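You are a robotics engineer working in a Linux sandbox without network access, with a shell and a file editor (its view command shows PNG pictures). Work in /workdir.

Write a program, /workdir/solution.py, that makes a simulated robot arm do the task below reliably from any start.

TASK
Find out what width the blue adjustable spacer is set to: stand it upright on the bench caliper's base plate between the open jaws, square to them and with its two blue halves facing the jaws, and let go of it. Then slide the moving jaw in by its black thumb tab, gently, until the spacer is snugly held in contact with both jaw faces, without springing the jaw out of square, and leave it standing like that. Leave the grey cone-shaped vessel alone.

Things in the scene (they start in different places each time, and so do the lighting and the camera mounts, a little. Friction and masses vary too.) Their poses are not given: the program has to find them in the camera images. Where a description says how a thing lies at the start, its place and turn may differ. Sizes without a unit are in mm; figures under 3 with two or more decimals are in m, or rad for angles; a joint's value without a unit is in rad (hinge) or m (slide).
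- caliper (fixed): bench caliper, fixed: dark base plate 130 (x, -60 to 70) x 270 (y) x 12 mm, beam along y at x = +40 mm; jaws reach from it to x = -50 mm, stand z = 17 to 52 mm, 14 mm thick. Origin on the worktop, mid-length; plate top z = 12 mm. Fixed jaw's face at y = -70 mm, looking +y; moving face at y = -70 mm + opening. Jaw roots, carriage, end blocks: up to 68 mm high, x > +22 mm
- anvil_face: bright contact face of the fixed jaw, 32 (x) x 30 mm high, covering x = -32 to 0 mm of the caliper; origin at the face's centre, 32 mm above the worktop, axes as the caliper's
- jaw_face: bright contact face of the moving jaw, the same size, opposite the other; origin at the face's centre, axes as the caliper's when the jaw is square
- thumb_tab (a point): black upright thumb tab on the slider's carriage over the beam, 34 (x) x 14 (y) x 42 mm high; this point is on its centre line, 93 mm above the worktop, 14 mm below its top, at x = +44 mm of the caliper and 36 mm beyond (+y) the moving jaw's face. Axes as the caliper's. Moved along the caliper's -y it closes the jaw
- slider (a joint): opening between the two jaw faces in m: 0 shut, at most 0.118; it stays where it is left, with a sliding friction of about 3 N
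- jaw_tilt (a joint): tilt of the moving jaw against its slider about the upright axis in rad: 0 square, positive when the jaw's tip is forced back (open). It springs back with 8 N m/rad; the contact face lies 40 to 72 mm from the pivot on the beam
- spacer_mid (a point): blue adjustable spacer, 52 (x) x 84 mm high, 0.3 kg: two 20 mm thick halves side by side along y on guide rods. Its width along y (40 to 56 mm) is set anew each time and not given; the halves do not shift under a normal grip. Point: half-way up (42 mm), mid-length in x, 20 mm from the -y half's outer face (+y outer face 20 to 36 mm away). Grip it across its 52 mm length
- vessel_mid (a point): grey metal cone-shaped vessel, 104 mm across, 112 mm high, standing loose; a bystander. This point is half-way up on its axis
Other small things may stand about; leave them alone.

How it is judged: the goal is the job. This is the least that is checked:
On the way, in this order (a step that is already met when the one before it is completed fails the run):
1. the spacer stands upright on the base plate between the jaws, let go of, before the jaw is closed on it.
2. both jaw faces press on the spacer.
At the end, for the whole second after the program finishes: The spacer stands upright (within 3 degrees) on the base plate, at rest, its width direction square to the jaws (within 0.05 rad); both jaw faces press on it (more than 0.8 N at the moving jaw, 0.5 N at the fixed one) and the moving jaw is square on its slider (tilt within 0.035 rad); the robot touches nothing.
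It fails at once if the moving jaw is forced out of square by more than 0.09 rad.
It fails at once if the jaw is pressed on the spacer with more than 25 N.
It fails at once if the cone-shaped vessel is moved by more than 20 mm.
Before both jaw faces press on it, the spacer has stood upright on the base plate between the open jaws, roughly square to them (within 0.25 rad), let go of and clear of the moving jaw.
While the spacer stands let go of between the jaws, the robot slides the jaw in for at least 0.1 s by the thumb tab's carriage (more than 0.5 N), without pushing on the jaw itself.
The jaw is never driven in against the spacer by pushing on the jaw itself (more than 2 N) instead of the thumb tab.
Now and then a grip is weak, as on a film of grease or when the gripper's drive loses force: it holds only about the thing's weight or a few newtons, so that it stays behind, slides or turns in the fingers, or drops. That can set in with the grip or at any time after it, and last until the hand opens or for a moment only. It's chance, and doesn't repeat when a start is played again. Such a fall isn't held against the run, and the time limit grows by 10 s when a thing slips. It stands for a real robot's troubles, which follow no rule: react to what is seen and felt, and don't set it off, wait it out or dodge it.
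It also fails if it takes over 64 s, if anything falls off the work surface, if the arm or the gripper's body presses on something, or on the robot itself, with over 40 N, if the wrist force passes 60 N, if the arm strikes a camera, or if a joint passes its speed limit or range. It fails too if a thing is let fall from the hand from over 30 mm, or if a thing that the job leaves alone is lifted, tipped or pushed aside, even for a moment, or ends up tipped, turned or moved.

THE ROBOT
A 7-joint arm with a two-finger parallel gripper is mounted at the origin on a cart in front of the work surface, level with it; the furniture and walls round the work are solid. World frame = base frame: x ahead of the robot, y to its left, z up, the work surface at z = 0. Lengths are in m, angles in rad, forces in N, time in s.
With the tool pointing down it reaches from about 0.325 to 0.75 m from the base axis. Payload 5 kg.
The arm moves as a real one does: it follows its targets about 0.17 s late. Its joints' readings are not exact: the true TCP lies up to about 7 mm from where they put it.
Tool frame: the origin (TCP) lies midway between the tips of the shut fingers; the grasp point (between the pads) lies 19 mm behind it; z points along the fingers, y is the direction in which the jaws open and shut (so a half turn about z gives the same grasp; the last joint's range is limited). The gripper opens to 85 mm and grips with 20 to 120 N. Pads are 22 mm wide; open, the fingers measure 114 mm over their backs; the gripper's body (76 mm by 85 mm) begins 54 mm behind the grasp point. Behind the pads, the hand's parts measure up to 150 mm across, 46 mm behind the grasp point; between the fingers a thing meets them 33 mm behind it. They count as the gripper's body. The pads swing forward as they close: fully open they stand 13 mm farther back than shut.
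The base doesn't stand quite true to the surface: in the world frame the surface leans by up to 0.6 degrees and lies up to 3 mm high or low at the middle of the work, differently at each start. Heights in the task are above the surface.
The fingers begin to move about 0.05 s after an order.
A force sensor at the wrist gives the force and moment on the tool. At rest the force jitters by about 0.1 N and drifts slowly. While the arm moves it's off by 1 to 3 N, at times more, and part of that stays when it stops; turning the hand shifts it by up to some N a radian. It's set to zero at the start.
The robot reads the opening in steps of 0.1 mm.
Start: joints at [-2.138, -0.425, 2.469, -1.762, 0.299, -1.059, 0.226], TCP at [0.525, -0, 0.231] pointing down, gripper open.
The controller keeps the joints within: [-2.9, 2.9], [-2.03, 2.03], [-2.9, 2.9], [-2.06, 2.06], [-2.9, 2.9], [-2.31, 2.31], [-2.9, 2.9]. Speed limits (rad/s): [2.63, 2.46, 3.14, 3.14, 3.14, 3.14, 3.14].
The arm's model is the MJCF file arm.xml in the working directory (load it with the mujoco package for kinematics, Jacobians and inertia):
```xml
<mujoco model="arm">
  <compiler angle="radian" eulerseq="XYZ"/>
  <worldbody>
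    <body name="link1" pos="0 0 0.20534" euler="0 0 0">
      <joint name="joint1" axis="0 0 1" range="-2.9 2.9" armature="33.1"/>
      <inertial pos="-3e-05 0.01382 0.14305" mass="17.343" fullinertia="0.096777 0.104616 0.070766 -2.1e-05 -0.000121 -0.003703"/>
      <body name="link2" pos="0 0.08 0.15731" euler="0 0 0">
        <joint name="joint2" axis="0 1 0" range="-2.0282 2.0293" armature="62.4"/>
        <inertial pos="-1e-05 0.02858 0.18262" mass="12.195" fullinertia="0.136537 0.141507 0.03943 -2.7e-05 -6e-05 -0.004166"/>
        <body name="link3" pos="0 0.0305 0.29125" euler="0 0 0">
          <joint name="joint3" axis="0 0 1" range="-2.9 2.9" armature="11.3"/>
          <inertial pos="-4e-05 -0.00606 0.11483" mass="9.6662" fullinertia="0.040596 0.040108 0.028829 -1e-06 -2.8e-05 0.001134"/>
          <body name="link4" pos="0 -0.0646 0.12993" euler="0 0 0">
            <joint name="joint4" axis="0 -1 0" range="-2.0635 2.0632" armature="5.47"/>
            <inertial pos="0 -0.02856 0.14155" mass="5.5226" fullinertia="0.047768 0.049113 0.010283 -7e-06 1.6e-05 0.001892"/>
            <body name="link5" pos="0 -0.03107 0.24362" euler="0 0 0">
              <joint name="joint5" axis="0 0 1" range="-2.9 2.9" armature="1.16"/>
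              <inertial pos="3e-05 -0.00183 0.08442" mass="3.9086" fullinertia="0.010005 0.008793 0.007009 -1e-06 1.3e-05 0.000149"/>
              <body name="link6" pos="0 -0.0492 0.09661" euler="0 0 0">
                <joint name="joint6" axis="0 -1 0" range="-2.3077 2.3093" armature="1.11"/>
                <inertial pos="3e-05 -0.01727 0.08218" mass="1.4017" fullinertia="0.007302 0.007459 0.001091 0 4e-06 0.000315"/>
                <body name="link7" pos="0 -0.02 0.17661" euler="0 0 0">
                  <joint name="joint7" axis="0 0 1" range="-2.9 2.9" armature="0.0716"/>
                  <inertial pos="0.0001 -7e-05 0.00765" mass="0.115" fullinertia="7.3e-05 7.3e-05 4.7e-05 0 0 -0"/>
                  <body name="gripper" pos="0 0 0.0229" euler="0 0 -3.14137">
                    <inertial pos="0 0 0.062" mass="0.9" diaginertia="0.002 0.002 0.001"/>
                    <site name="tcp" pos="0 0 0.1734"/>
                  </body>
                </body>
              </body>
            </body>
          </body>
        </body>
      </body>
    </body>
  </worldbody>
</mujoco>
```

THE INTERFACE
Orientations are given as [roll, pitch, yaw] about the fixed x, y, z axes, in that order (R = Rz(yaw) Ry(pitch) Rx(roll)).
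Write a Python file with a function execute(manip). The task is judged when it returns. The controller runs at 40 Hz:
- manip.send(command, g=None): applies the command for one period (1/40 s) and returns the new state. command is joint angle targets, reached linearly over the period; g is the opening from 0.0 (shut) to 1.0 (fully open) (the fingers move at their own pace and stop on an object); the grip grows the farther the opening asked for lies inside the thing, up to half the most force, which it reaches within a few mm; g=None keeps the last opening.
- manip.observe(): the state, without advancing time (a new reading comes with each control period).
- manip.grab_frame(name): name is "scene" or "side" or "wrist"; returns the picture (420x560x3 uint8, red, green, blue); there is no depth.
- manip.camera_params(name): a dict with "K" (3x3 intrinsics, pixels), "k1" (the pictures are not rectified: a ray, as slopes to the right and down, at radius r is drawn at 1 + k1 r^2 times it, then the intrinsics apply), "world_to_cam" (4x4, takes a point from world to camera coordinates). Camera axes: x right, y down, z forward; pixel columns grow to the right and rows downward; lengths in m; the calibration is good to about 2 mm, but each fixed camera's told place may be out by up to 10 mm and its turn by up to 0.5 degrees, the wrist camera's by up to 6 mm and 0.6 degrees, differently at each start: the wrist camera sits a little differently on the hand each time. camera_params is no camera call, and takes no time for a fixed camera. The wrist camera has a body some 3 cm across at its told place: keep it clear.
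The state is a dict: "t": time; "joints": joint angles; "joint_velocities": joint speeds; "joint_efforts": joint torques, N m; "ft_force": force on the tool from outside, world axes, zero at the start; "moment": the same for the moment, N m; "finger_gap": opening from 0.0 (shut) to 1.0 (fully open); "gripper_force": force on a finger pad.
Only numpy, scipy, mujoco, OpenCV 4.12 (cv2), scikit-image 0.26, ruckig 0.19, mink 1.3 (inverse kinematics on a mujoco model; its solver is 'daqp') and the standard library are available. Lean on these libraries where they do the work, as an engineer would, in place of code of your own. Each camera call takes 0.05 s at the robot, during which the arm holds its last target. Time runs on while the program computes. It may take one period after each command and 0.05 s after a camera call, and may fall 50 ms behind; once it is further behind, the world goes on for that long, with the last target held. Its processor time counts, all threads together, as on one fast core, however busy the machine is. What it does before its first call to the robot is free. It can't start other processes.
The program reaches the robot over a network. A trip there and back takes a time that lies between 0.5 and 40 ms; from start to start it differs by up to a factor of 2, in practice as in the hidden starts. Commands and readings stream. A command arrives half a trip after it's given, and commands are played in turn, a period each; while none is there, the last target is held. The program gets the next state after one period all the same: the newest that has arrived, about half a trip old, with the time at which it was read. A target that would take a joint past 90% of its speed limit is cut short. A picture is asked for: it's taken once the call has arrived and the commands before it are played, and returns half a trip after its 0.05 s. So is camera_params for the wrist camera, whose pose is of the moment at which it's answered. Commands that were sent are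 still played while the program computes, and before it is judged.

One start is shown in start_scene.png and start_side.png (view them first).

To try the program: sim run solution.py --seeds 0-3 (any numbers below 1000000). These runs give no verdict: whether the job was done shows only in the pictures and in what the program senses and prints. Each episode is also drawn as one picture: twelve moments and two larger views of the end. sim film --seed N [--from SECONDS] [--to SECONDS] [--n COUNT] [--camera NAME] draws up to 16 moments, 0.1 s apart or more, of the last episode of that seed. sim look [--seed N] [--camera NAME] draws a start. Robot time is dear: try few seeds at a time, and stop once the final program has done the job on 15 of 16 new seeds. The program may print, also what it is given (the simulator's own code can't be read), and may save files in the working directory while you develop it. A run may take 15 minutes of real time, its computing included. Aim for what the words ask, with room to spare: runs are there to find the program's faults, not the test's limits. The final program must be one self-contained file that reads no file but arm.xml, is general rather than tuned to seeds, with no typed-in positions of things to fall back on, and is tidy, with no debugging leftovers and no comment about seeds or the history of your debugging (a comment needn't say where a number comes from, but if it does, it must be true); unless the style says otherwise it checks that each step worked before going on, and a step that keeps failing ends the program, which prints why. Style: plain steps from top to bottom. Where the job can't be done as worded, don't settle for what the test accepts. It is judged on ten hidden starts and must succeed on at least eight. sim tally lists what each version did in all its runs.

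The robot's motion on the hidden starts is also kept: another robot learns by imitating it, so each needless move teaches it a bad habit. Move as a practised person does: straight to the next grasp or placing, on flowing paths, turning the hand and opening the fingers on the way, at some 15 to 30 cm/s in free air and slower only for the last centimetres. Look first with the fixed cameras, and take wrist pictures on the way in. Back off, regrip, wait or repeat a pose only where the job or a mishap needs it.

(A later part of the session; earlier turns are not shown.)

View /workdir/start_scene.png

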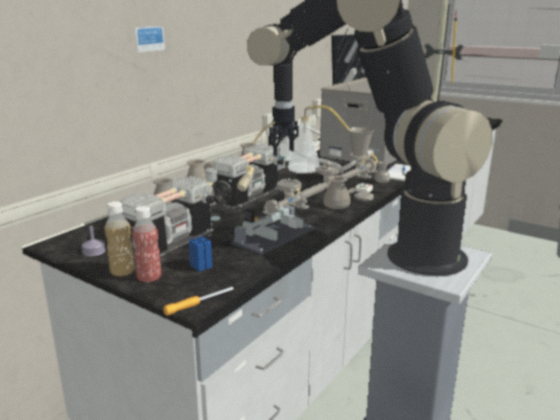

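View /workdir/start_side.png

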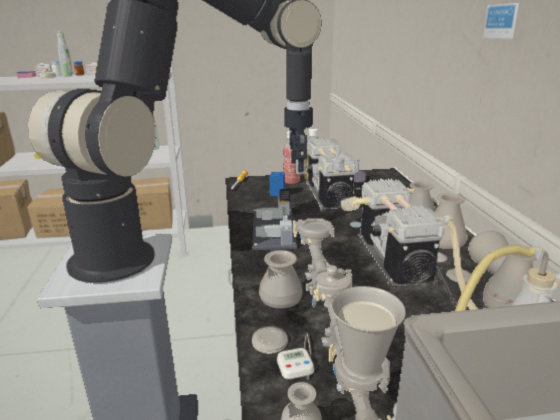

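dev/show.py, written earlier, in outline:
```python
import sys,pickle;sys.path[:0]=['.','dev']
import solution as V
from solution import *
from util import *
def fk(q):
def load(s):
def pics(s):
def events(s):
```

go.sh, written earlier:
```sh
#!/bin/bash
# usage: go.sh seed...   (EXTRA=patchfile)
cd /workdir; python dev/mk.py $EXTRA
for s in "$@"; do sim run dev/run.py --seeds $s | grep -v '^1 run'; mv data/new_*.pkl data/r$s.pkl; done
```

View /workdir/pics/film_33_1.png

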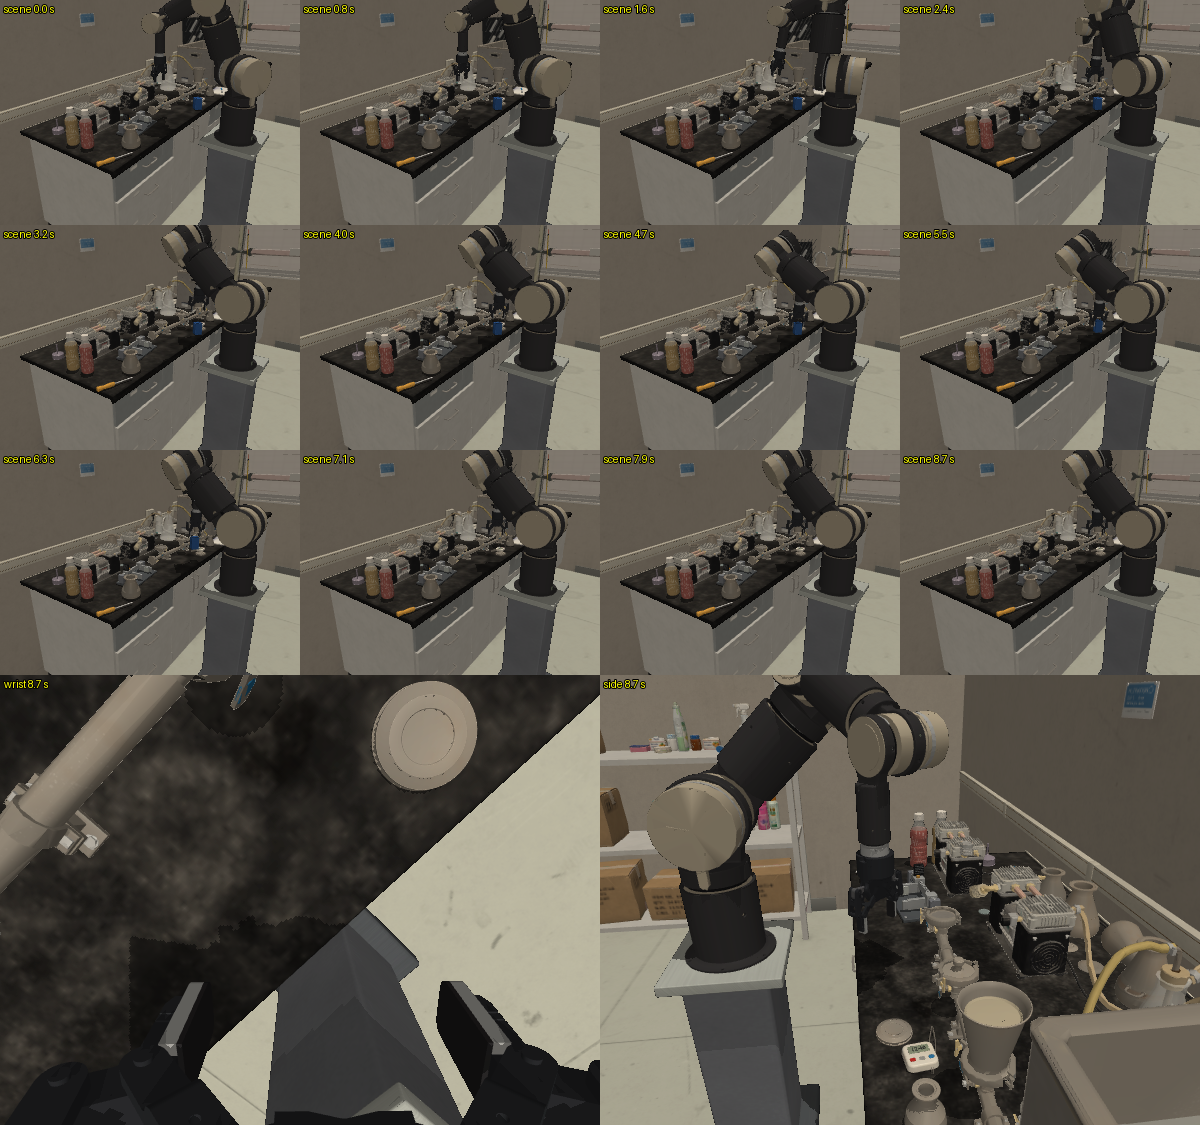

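```bash
cd /workdir && sim film --seed 1 --from 6.1 --to 7.6 --n 16 --camera side; sim tally | tail -3
```

```text
picture: /workdir/pics/part_5_1.png
version 13, dev/run.py: 2 runs, on seeds 70-71; peak wrist force 16 N, highest fall 0 mm, largest shift of a thing to be left alone 0 mm
version 14, dev/run.py: 1 runs, on seeds 1; peak wrist force 4 N, highest fall 798 mm, largest shift of a thing to be left alone 0 mm
The program as it stands hasn't run.
```

View /workdir/pics/part_5_1.png

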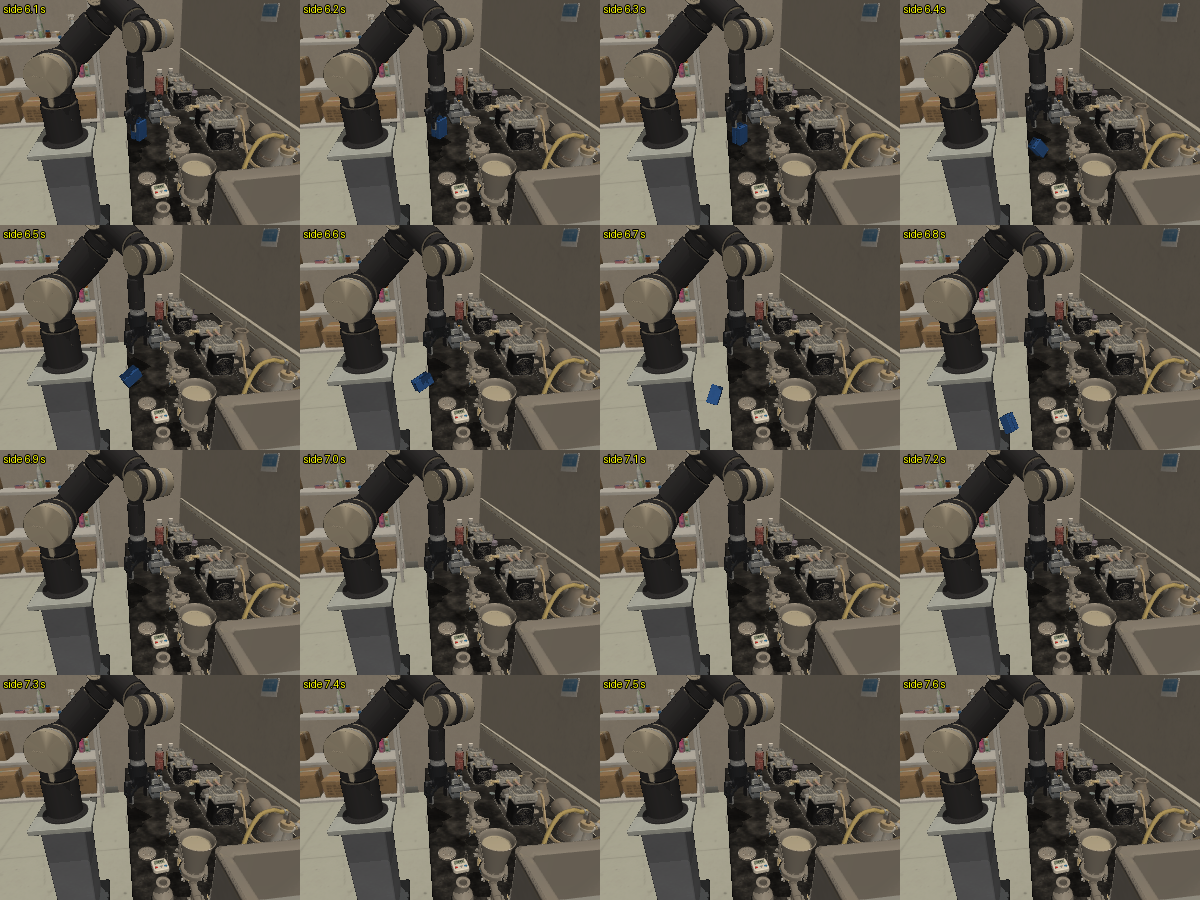

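```bash
cd /workdir && cat > dev/x2.py <<'E'
def _extra(rec):
    f=globals()['carry'];st={'n':0,'done':False}
    def c(arm,*a):
        st['n']+=1
        if st['n']==1:
            t0=rec.m.observe()['t'];gap=arm.gap
            def hook(g):
                t=rec.m.observe()['t']-t0
                if g>.7: st['done']=True
                return (gap+1.1e-3)/.085 if t>DROP and not st['done'] else g
            rec.hook=hook
        return f(arm,*a)
    globals()['carry']=c
E
(cat dev/x2.py; echo DROP=1.0) > dev/x.py; EXTRA=dev/x.py dev/go.sh 1; python dev/show.py 1 | sed 's/ *fit SPACER [0-9.]*;//g'
```

```text
seed 1: ran (8.92 s, 0.36 s of it while the program computed)
  peaks (forces smoothed over 0.04 s; joint_speed as a share of its limit): {'wrist_N': 4.29, 'joint_speed': 0.64}
  printed:
    Mishap: the spacer slipped out of the hand.
    Stopped: the spacer is not in sight.
seed 1 drawn, picture: /workdir/pics/film_34_1.png
      fit PADS 0.94;
find_caliper    0.23-0.43 [519.5 227.5 0.0|0.000 0.000 0.160]
spot_spacer     0.43-0.43 [381.0 -278.5 39.4|0.000 0.000 0.873]
measure_spacer  3.45-3.45 [378.4 -281.0 35.5|0.004 -0.001 0.839] 0.0476
grasp           3.45-5.22 
put_back        6.35-6.53
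```

```bash
cd /workdir && sim film --seed 1 --from 6.1 --to 6.9 --n 9 --camera side; sim film --seed 1 --from 6.1 --to 6.9 --n 9 --camera wrist; python dev/show.py 1 5.0 6.9 2
```

```text
picture: /workdir/pics/part_6_1.png
picture: /workdir/pics/part_7_1.png
5.03 [ 378.4 -281.    37.8] [ 377.1 -280.3   35.7] [-0.8 -0.2 -0.3] gap 72.1/42 F 0
5.08 [ 378.4 -281.    38.6] [ 377.3 -280.6   36. ] [-0.9 -0.1 -0.4] gap 70.6/42 F 0
5.12 [ 378.4 -281.    39.4] [ 377.6 -281.1   36.8] [-0.6 -0.1  0.2] gap 63.9/42 F 0
5.17 [ 378.4 -281.    40.2] [ 378.  -281.5   37.9] [-0.9 -0.1  0.3] gap 56.6/42 F 0
5.22 [ 378.4 -281.    41. ] [ 378.5 -281.7   39. ] [ 0.9  0.4 -2.1] gap 51.1/42 F 63
5.28 [ 378.4 -281.    41.9] [ 378.8 -281.5   39.9] [-0.5  0.2 -3.2] gap 51.1/42 F 63
5.33 [ 378.4 -281.    43.9] [ 378.8 -281.3   40.7] [-1.1  0.2 -3. ] gap 51.1/42 F 63
5.38 [ 378.4 -281.    47.7] [ 378.7 -281.2   41.5] [-0.9 -0.  -3.5] gap 51.1/42 F 63
5.42 [ 378.4 -281.    53.4] [ 378.5 -281.1   42.4] [-0.7 -0.2 -3.7] gap 51.1/42 F 63
5.47 [ 378.4 -281.    61.1] [ 377.9 -280.9   44. ] [-0.8 -0.2 -3.9] gap 51.1/42 F 63
5.53 [ 378.4 -281.    70.6] [ 377.1 -280.7   46.9] [-0.5 -0.  -3.8] gap 51.1/42 F 63
5.58 [ 378.4 -281.    81.1] [ 376.4 -280.6   51.4] [-0.4 -0.  -4.3] gap 51.1/42 F 63
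5.62 [ 378.4 -281.    91.9] [ 376.1 -280.6   58.1] [-1.6  0.3 -4.3] gap 51.1/42 F 63
5.67 [ 378.4 -281.   102.6] [ 376.4 -280.6   66.8] [-0.7  0.3 -4.2] gap 51.1/42 F 63
5.72 [ 378.4 -281.   113.3] [ 377.1 -280.7   76.9] [-1.   0.3 -4.1] gap 51.1/42 F 63
5.78 [ 378.4 -281.   124. ] [ 377.9 -280.8   88. ] [-0.9  0.5 -3.8] gap 51.1/42 F 63
5.83 [ 378.5 -280.9  134.6] [ 378.8 -280.8   99.3] [-1.1  0.2 -3.5] gap 51.1/42 F 63
5.88 [ 378.6 -280.2  144.7] [ 379.4 -280.8  110.7] [-0.8  0.1 -3.1] gap 51.1/42 F 63
5.92 [ 379.1 -278.5  153.1] [ 379.8 -280.8  121.9] [-1.4  0.5 -3.9] gap 51.1/42 F 63
5.97 [ 379.9 -275.6  159.6] [ 380.1 -280.7  132.6] [-2.1 -0.6 -3.2] gap 51.1/42 F 63
6.03 [ 381.  -271.7  164.1] [ 380.3 -280.1  142.5] [-0.5 -0.7 -2.5] gap 51.1/42 F 63
6.08 [ 382.4 -266.5  166.6] [ 380.7 -279.   151.3] [-0.6 -1.2 -1.7] gap 51.1/42 F 63
6.12 [ 384.1 -260.2  167.4] [ 381.3 -276.9  158.6] [-1.  -0.2 -2.4] gap 51.1/42 F 63
6.17 [ 386.1 -252.8  167.5] [ 382.3 -273.8  164.1] [-1.4 -0.7 -2.2] gap 51.1/42 F 63
6.22 [ 388.5 -244.2  167.5] [ 383.9 -269.7  168. ] [-1.1 -0.1 -1.9] gap 51.1/42 F 63
6.28 [ 391.1 -234.5  167.5] [ 385.4 -264.1  170. ] [-1.  -1.1 -2.3] gap 51.1/52 F 63
6.33 [ 394.1 -223.7  167.5] [ 386.7 -256.6  170.6] [-1.8 -1.  -3. ] gap 51.9/52 F 5
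6.38 [ 387.4 -252.5  170.6] [ 388.4 -248.3  170.6] [-1.9 -0.2 -0.3] gap 52.2/85 F 0
6.42 [ 387.4 -252.6  170.6] [ 390.8 -239.4  170.3] [-0.2  2.2 -0.1] gap 53.6/85 F 0
6.47 [ 387.4 -252.6  170.6] [ 393.6 -234.2  170.9] [ 0.8  2.5 -0.5] gap 60.4/85 F 0
6.53 [ 387.4 -252.6  170.6] [ 394.9 -236.   171.8] [0.6 1.5 0.2] gap 67.5/85 F 0
6.58 [ 387.4 -252.6  170.6] [ 393.6 -242.1  172.2] [-0.5  0.7  0.5] gap 74.3/85 F 0
6.62 [ 387.4 -252.6  170.6] [ 390.2 -248.7  172.1] [-0.4 -0.7  0. ] gap 80.9/85 F 0
6.67 [ 387.4 -252.6  170.6] [ 386.8 -253.8  171.6] [-1.9 -1.4  0.2] gap 84.8/85 F 0
6.72 [ 387.4 -252.6  170.6] [ 384.6 -256.4  171. ] [-1.6 -1.4  0.2] gap 85.0/85 F 0
6.78 [ 387.4 -252.6  170.6] [ 383.9 -257.1  170.5] [-1.4 -0.6 -0.1] gap 85.0/85 F 0
6.83 [ 387.4 -252.6  170.6] [ 384.4 -256.4  170.3] [-1.1 -0.  -0.4] gap 85.0/85 F 0
6.88 [ 387.4 -252.6  170.6] [ 385.3 -255.3  170.2] [-0.5  0.  -0.1] gap 85.0/85 F 0
```

View /workdir/pics/part_6_1.png

View /workdir/pics/part_7_1.png

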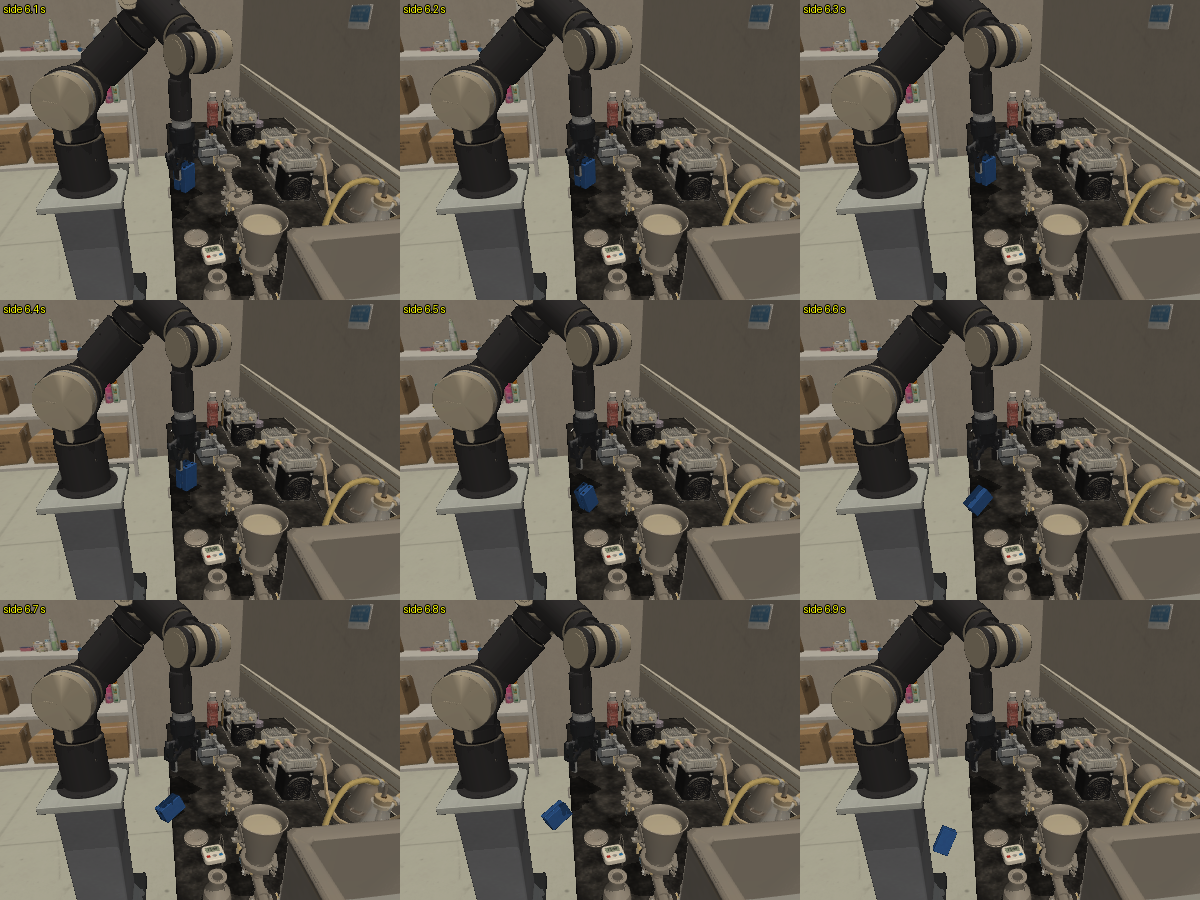

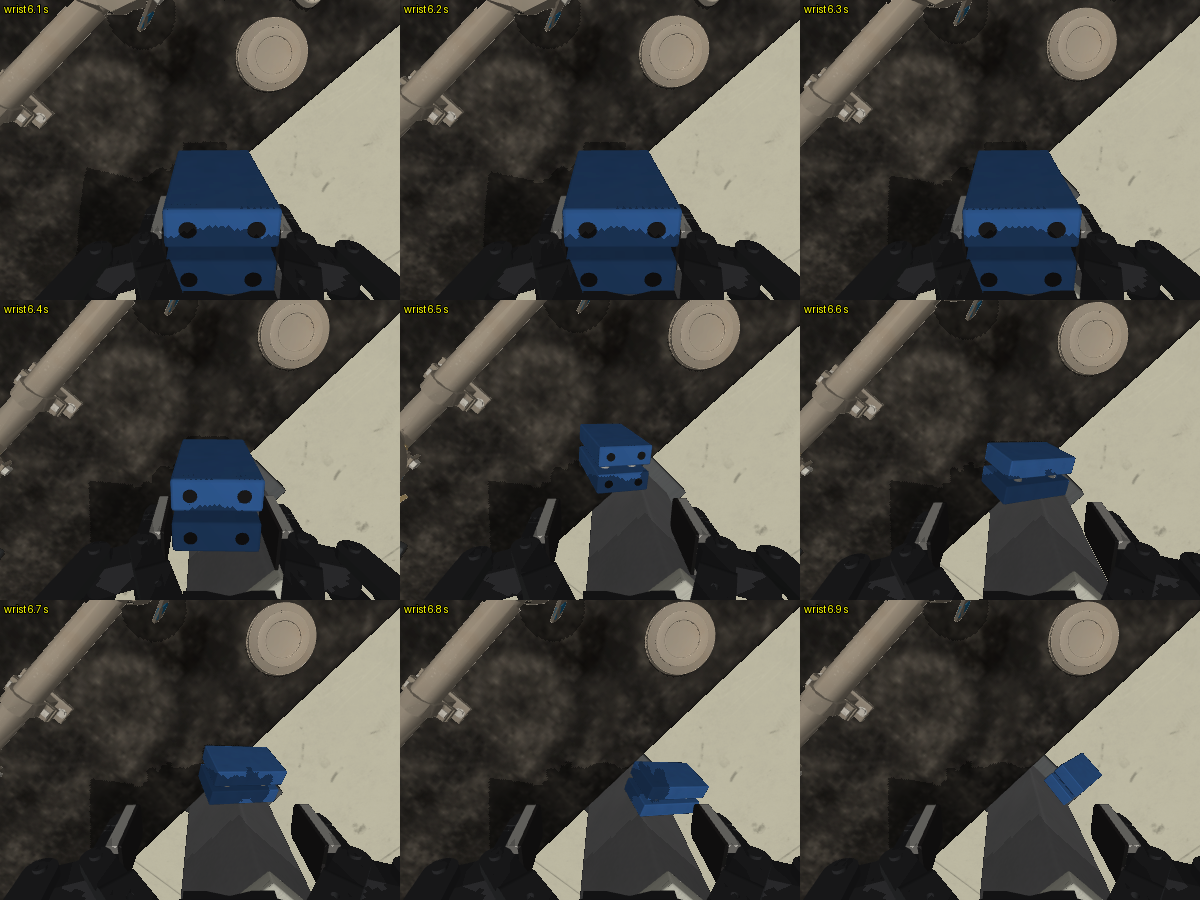

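```bash
cd /workdir && python - <<'E'
import sys;sys.path[:0]=['.','dev']
from show import *
import glob,re
for f in sorted(glob.glob('data/r*.pkl')):
    s=re.findall(r'r(\d+)',f)[0];ev=load(s)[2]
    print(s,[e[3] for e in ev if e[0] in('find_caliper','measure_spacer')])
E
python dev/show.py 70 5.0 11.5 4
```

```text
0 ['[454.5 240.5 0.0|0.000 0.000 -0.320]', '[390.9 -206.9 36.5|0.004 -0.010 0.627] 0.0534']
1 ['[519.5 227.5 0.0|0.000 0.000 0.160]', '[378.4 -281.0 35.5|0.004 -0.001 0.839] 0.0476']
10 ['[448.0 156.0 0.0|0.000 0.000 -0.240]', '[538.7 376.9 38.2|0.006 0.005 0.233] 0.0437']
13 ['[474.0 201.5 0.0|0.000 0.000 -0.160]', '[461.4 -150.6 34.5|-0.002 -0.003 1.553] 0.0541']
14 ['[558.5 162.5 0.0|0.000 0.000 0.080]', '[565.2 372.9 33.6|0.001 0.007 2.838] 0.0490']
16 ['[545.5 253.5 0.0|0.000 0.000 -0.160]', '[409.3 378.2 36.4|0.001 0.000 0.052] 0.0426']
2 ['[454.5 169.0 0.0|0.000 0.000 -0.240]', '[430.0 -165.1 31.3|-0.006 -0.007 2.103] 0.0516']
3 ['[448.0 32.5 0.0|0.000 0.000 0.000]', '[488.3 377.6 35.0|-0.007 -0.000 2.584] 0.0475']
59 ['[519.5 312.0 0.0|0.000 0.000 -0.080]', '[404.1 397.5 33.4|-0.007 0.003 1.740] 0.0446']
62 ['[532.5 253.5 0.0|0.000 0.000 -0.160]', '[397.8 -146.2 38.7|-0.007 -0.006 -0.127] 0.0538']
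70 ['[487.0 201.5 0.0|0.000 0.000 0.160]', '[386.7 413.6 33.3|-0.002 -0.015 1.171] 0.0480']
71 ['[480.5 266.5 0.0|0.000 0.000 0.000]', '[426.3 -214.7 34.6|0.003 0.007 2.770] 0.0428']
5.08 [386.7 413.6  53.7] [386.8 414.1  68.8] [ 0.6 -0.  -0.1] gap 72.1/72 F 0
5.17 [386.7 413.6  45. ] [386.7 414.2  60.1] [ 0.5  0.5 -0.3] gap 72.1/72 F 0
5.28 [386.7 413.6  37.3] [386.5 414.2  51.1] [ 0.8  0.2 -0.3] gap 72.1/72 F 0
5.38 [386.7 413.6  34.5] [386.1 413.9  42.3] [ 0.2  0.2 -0.3] gap 72.1/72 F 0
5.47 [386.7 413.6  34.6] [385.8 413.2  35.8] [ 0.2 -0.  -1. ] gap 72.1/72 F 0
5.58 [386.7 413.6  35.6] [385.6 413.   33.5] [ 0.  -0.3 -0.6] gap 72.1/42 F 0
5.67 [386.7 413.6  37.2] [386.  413.5  34.4] [ 0.4 -0.3 -0.3] gap 63.9/42 F 0
5.78 [386.7 413.6  38.8] [386.9 414.3  36.7] [ 0.1  0.4 -2.6] gap 51.1/42 F 63
5.88 [386.7 413.6  41.7] [386.8 414.5  38.5] [ 0.5 -0.  -3.3] gap 51.1/42 F 63
5.97 [386.7 413.6  51.3] [386.5 413.7  40.1] [ 0.4 -0.  -4. ] gap 51.1/42 F 63
6.08 [386.7 413.6  68.4] [386.2 412.2  44.4] [ 0.8  0.6 -4.8] gap 51.1/42 F 63
6.17 [386.7 413.6  90. ] [386.2 411.3  55.7] [ 0.1 -0.3 -5. ] gap 51.1/42 F 63
6.28 [386.7 413.6 111.7] [386.6 412.2  75.1] [ 1.  -0.1 -4.1] gap 51.1/42 F 63
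6.38 [386.7 413.5 133.4] [387.2 414.2  98.9] [-0.1 -0.2 -3.6] gap 51.1/42 F 63
6.47 [387.6 411.2 152.3] [387.4 415.3 122.4] [ 0.  -0.5 -4. ] gap 51.1/42 F 63
6.58 [390.  404.6 163.6] [387.3 415.1 143.3] [ 0.9  0.4 -2.5] gap 51.1/42 F 63
6.67 [394.1 393.4 167.3] [388.7 411.1 158.7] [-0.4  0.8 -1.8] gap 51.1/42 F 63
6.78 [399.8 377.9 167.3] [392.2 402.5 166.3] [-0.9  1.3 -2.3] gap 51.1/42 F 63
6.88 [407.1 357.8 167.3] [396.  387.7 166.7] [-0.9  0.4 -2.4] gap 51.1/42 F 63
6.97 [415.9 333.8 167.3] [401.8 369.8 165.3] [ 0.6  1.1 -2.8] gap 51.1/42 F 63
7.08 [425.1 308.4 167.3] [409.1 348.8 164.8] [ 1.1  0.5 -3.6] gap 51.1/42 F 63
7.17 [434.4 283.  167.3] [418.1 324.9 165.4] [-0.5  0.3 -2.3] gap 51.1/42 F 63
7.28 [443.7 257.7 167.3] [427.6 299.9 166.3] [-0.5  0.4 -1.5] gap 51.1/42 F 63
7.38 [452.8 232.8 167.3] [437.  274.7 166.6] [ 0.8  0.4 -3.6] gap 51.1/42 F 63
7.47 [460.6 211.3 167.3] [446.3 249.5 166.7] [-0.2  0.2 -4.6] gap 51.1/42 F 63
7.58 [466.9 194.2 166.6] [455.  225.5 166.8] [ 1.5 -0.5 -5.1] gap 51.1/42 F 63
7.67 [471.5 181.6 162.4] [462.5 204.7 166.6] [ 0.7 -0.1 -2.6] gap 51.1/42 F 63
7.78 [474.5 173.5 156. ] [468.7 188.1 165. ] [ 0.9 -1.  -2.9] gap 51.1/42 F 63
7.88 [475.8 169.8 149.5] [472.9 177.7 160.6] [ 1.3 -1.  -3. ] gap 51.1/42 F 63
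7.97 [476.  169.3 143. ] [474.8 172.  153.9] [ 1.1 -1.5 -2.9] gap 51.1/42 F 63
8.07 [476.  169.3 136.5] [475.2 170.  146.6] [ 0.8 -1.1 -3.4] gap 51.1/42 F 63
8.18 [476.  169.3 131.6] [475.1 170.2 139.8] [ 0.7 -0.8 -4. ] gap 51.1/42 F 63
8.28 [476.  169.3 130.4] [475.  170.4 134.2] [ 0.4 -0.5 -3.3] gap 51.1/42 F 63
8.48 [476.  169.3 130.3] [475.4 169.9 130. ] [ 0.8 -0.4 -3.2] gap 51.1/52 F 63
8.58 [476.  168.5 128. ] [475.8 169.9 130.2] [ 0.7 -0.5 -3. ] gap 51.7/52 F 11
8.68 [476.1 166.6 122.3] [476.2 169.9 129.8] [ 0.4 -0.5 -3.2] gap 51.7/52 F 11
8.78 [476.2 164.4 115.8] [476.6 169.1 127.1] [ 0.5 -0.6 -2.9] gap 51.7/52 F 11
8.88 [476.3 162.2 109.4] [476.7 166.4 121.2] [ 1.  -0.6 -3.3] gap 51.7/52 F 11
8.98 [476.4 160.  102.9] [476.4 163.2 113.7] [ 0.5 -0.8 -3.1] gap 51.7/52 F 11
9.08 [476.5 158.   96.8] [476.1 160.4 106.4] [ 0.7 -0.6 -3.8] gap 51.7/52 F 11
9.18 [476.5 156.9  92.2] [476.1 158.5 100. ] [ 1.  -0.2 -3.6] gap 51.7/52 F 11
9.28 [476.5 156.9  86. ] [476.3 157.1  95. ] [ 0.3 -0.6 -4. ] gap 51.7/52 F 11
9.38 [476.5 156.9  78.5] [476.8 156.9  90.2] [ 0.4 -0.4 -2.9] gap 51.7/52 F 11
9.48 [476.5 156.9  70.9] [477.1 157.3  84.1] [ 0.3 -0.2 -3. ] gap 51.7/52 F 11
9.58 [476.5 156.9  63.4] [476.8 157.4  76.5] [ 0.1 -0.5 -2.8] gap 51.7/52 F 11
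9.68 [476.5 156.9  56. ] [476.4 157.1  68.2] [ 0.4 -0.7 -3.3] gap 51.7/52 F 11
9.78 [476.5 156.9  51.3] [476.2 156.8  60.4] [ 0.5 -0.4 -3.9] gap 51.7/52 F 11
9.88 [476.5 156.9  50.5] [475.9 156.5  53.9] [ 1.  -0.6 -3.4] gap 51.7/52 F 11
9.98 [476.5 156.9  50.1] [475.5 156.4  50.3] [ 1.  -0.4 -3.5] gap 51.7/52 F 11
10.08 [476.5 156.9  49.6] [475.9 157.   49.7] [ 0.9 -0.2 -3.2] gap 51.7/52 F 11
10.18 [476.5 156.9  49.1] [476.6 157.1  50.2] [ 0.6 -0.6 -2.6] gap 51.7/52 F 11
10.28 [476.5 156.9  48.6] [476.9 157.2  50.3] [ 0.6 -0.5 -2.9] gap 51.7/52 F 11
10.38 [476.5 156.9  48.1] [477.  157.3  49.9] [ 0.6 -0.3 -2.9] gap 51.7/52 F 11
10.48 [476.5 156.9  47.6] [476.8 157.2  49. ] [ 0.7  0.1 -3.1] gap 51.7/52 F 11
10.58 [476.5 156.9  47.1] [476.6 157.   48. ] [ 0.5 -0.3 -3.2] gap 51.7/52 F 11
10.68 [476.5 156.8  47.5] [476.5 156.7  47.5] [-3.2  2.7 19.1] gap 51.7/72 F 14
10.78 [476.5 156.8  47.5] [476.7 156.6  47.4] [ 0.4 -0.1 -0.2] gap 59.9/72 F 0
10.95 [476.5 156.8  48.1] [476.7 156.6  47.4] [ 0.5 -0.2 -0.1] gap 71.7/72 F 0
11.05 [476.5 156.8  53.8] [476.7 156.6  47.5] [0.5 0.1 0. ] gap 71.7/72 F 0
11.15 [476.5 156.8  64.8] [475.8 155.7  49.3] [ 0.6  0.3 -0.2] gap 71.7/72 F 0
11.25 [476.5 156.8  76.3] [474.9 155.1  56.1] [ 0.  -0.3 -0.9] gap 71.7/72 F 0
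11.35 [476.5 156.8  87.8] [476.1 156.   68.1] [ 0.7 -0.1 -0.3] gap 71.7/72 F 0
11.45 [476.5 156.8  99.3] [477.2 157.3  81.5] [ 0.8  0.1 -0.2] gap 71.7/72 F 0
```

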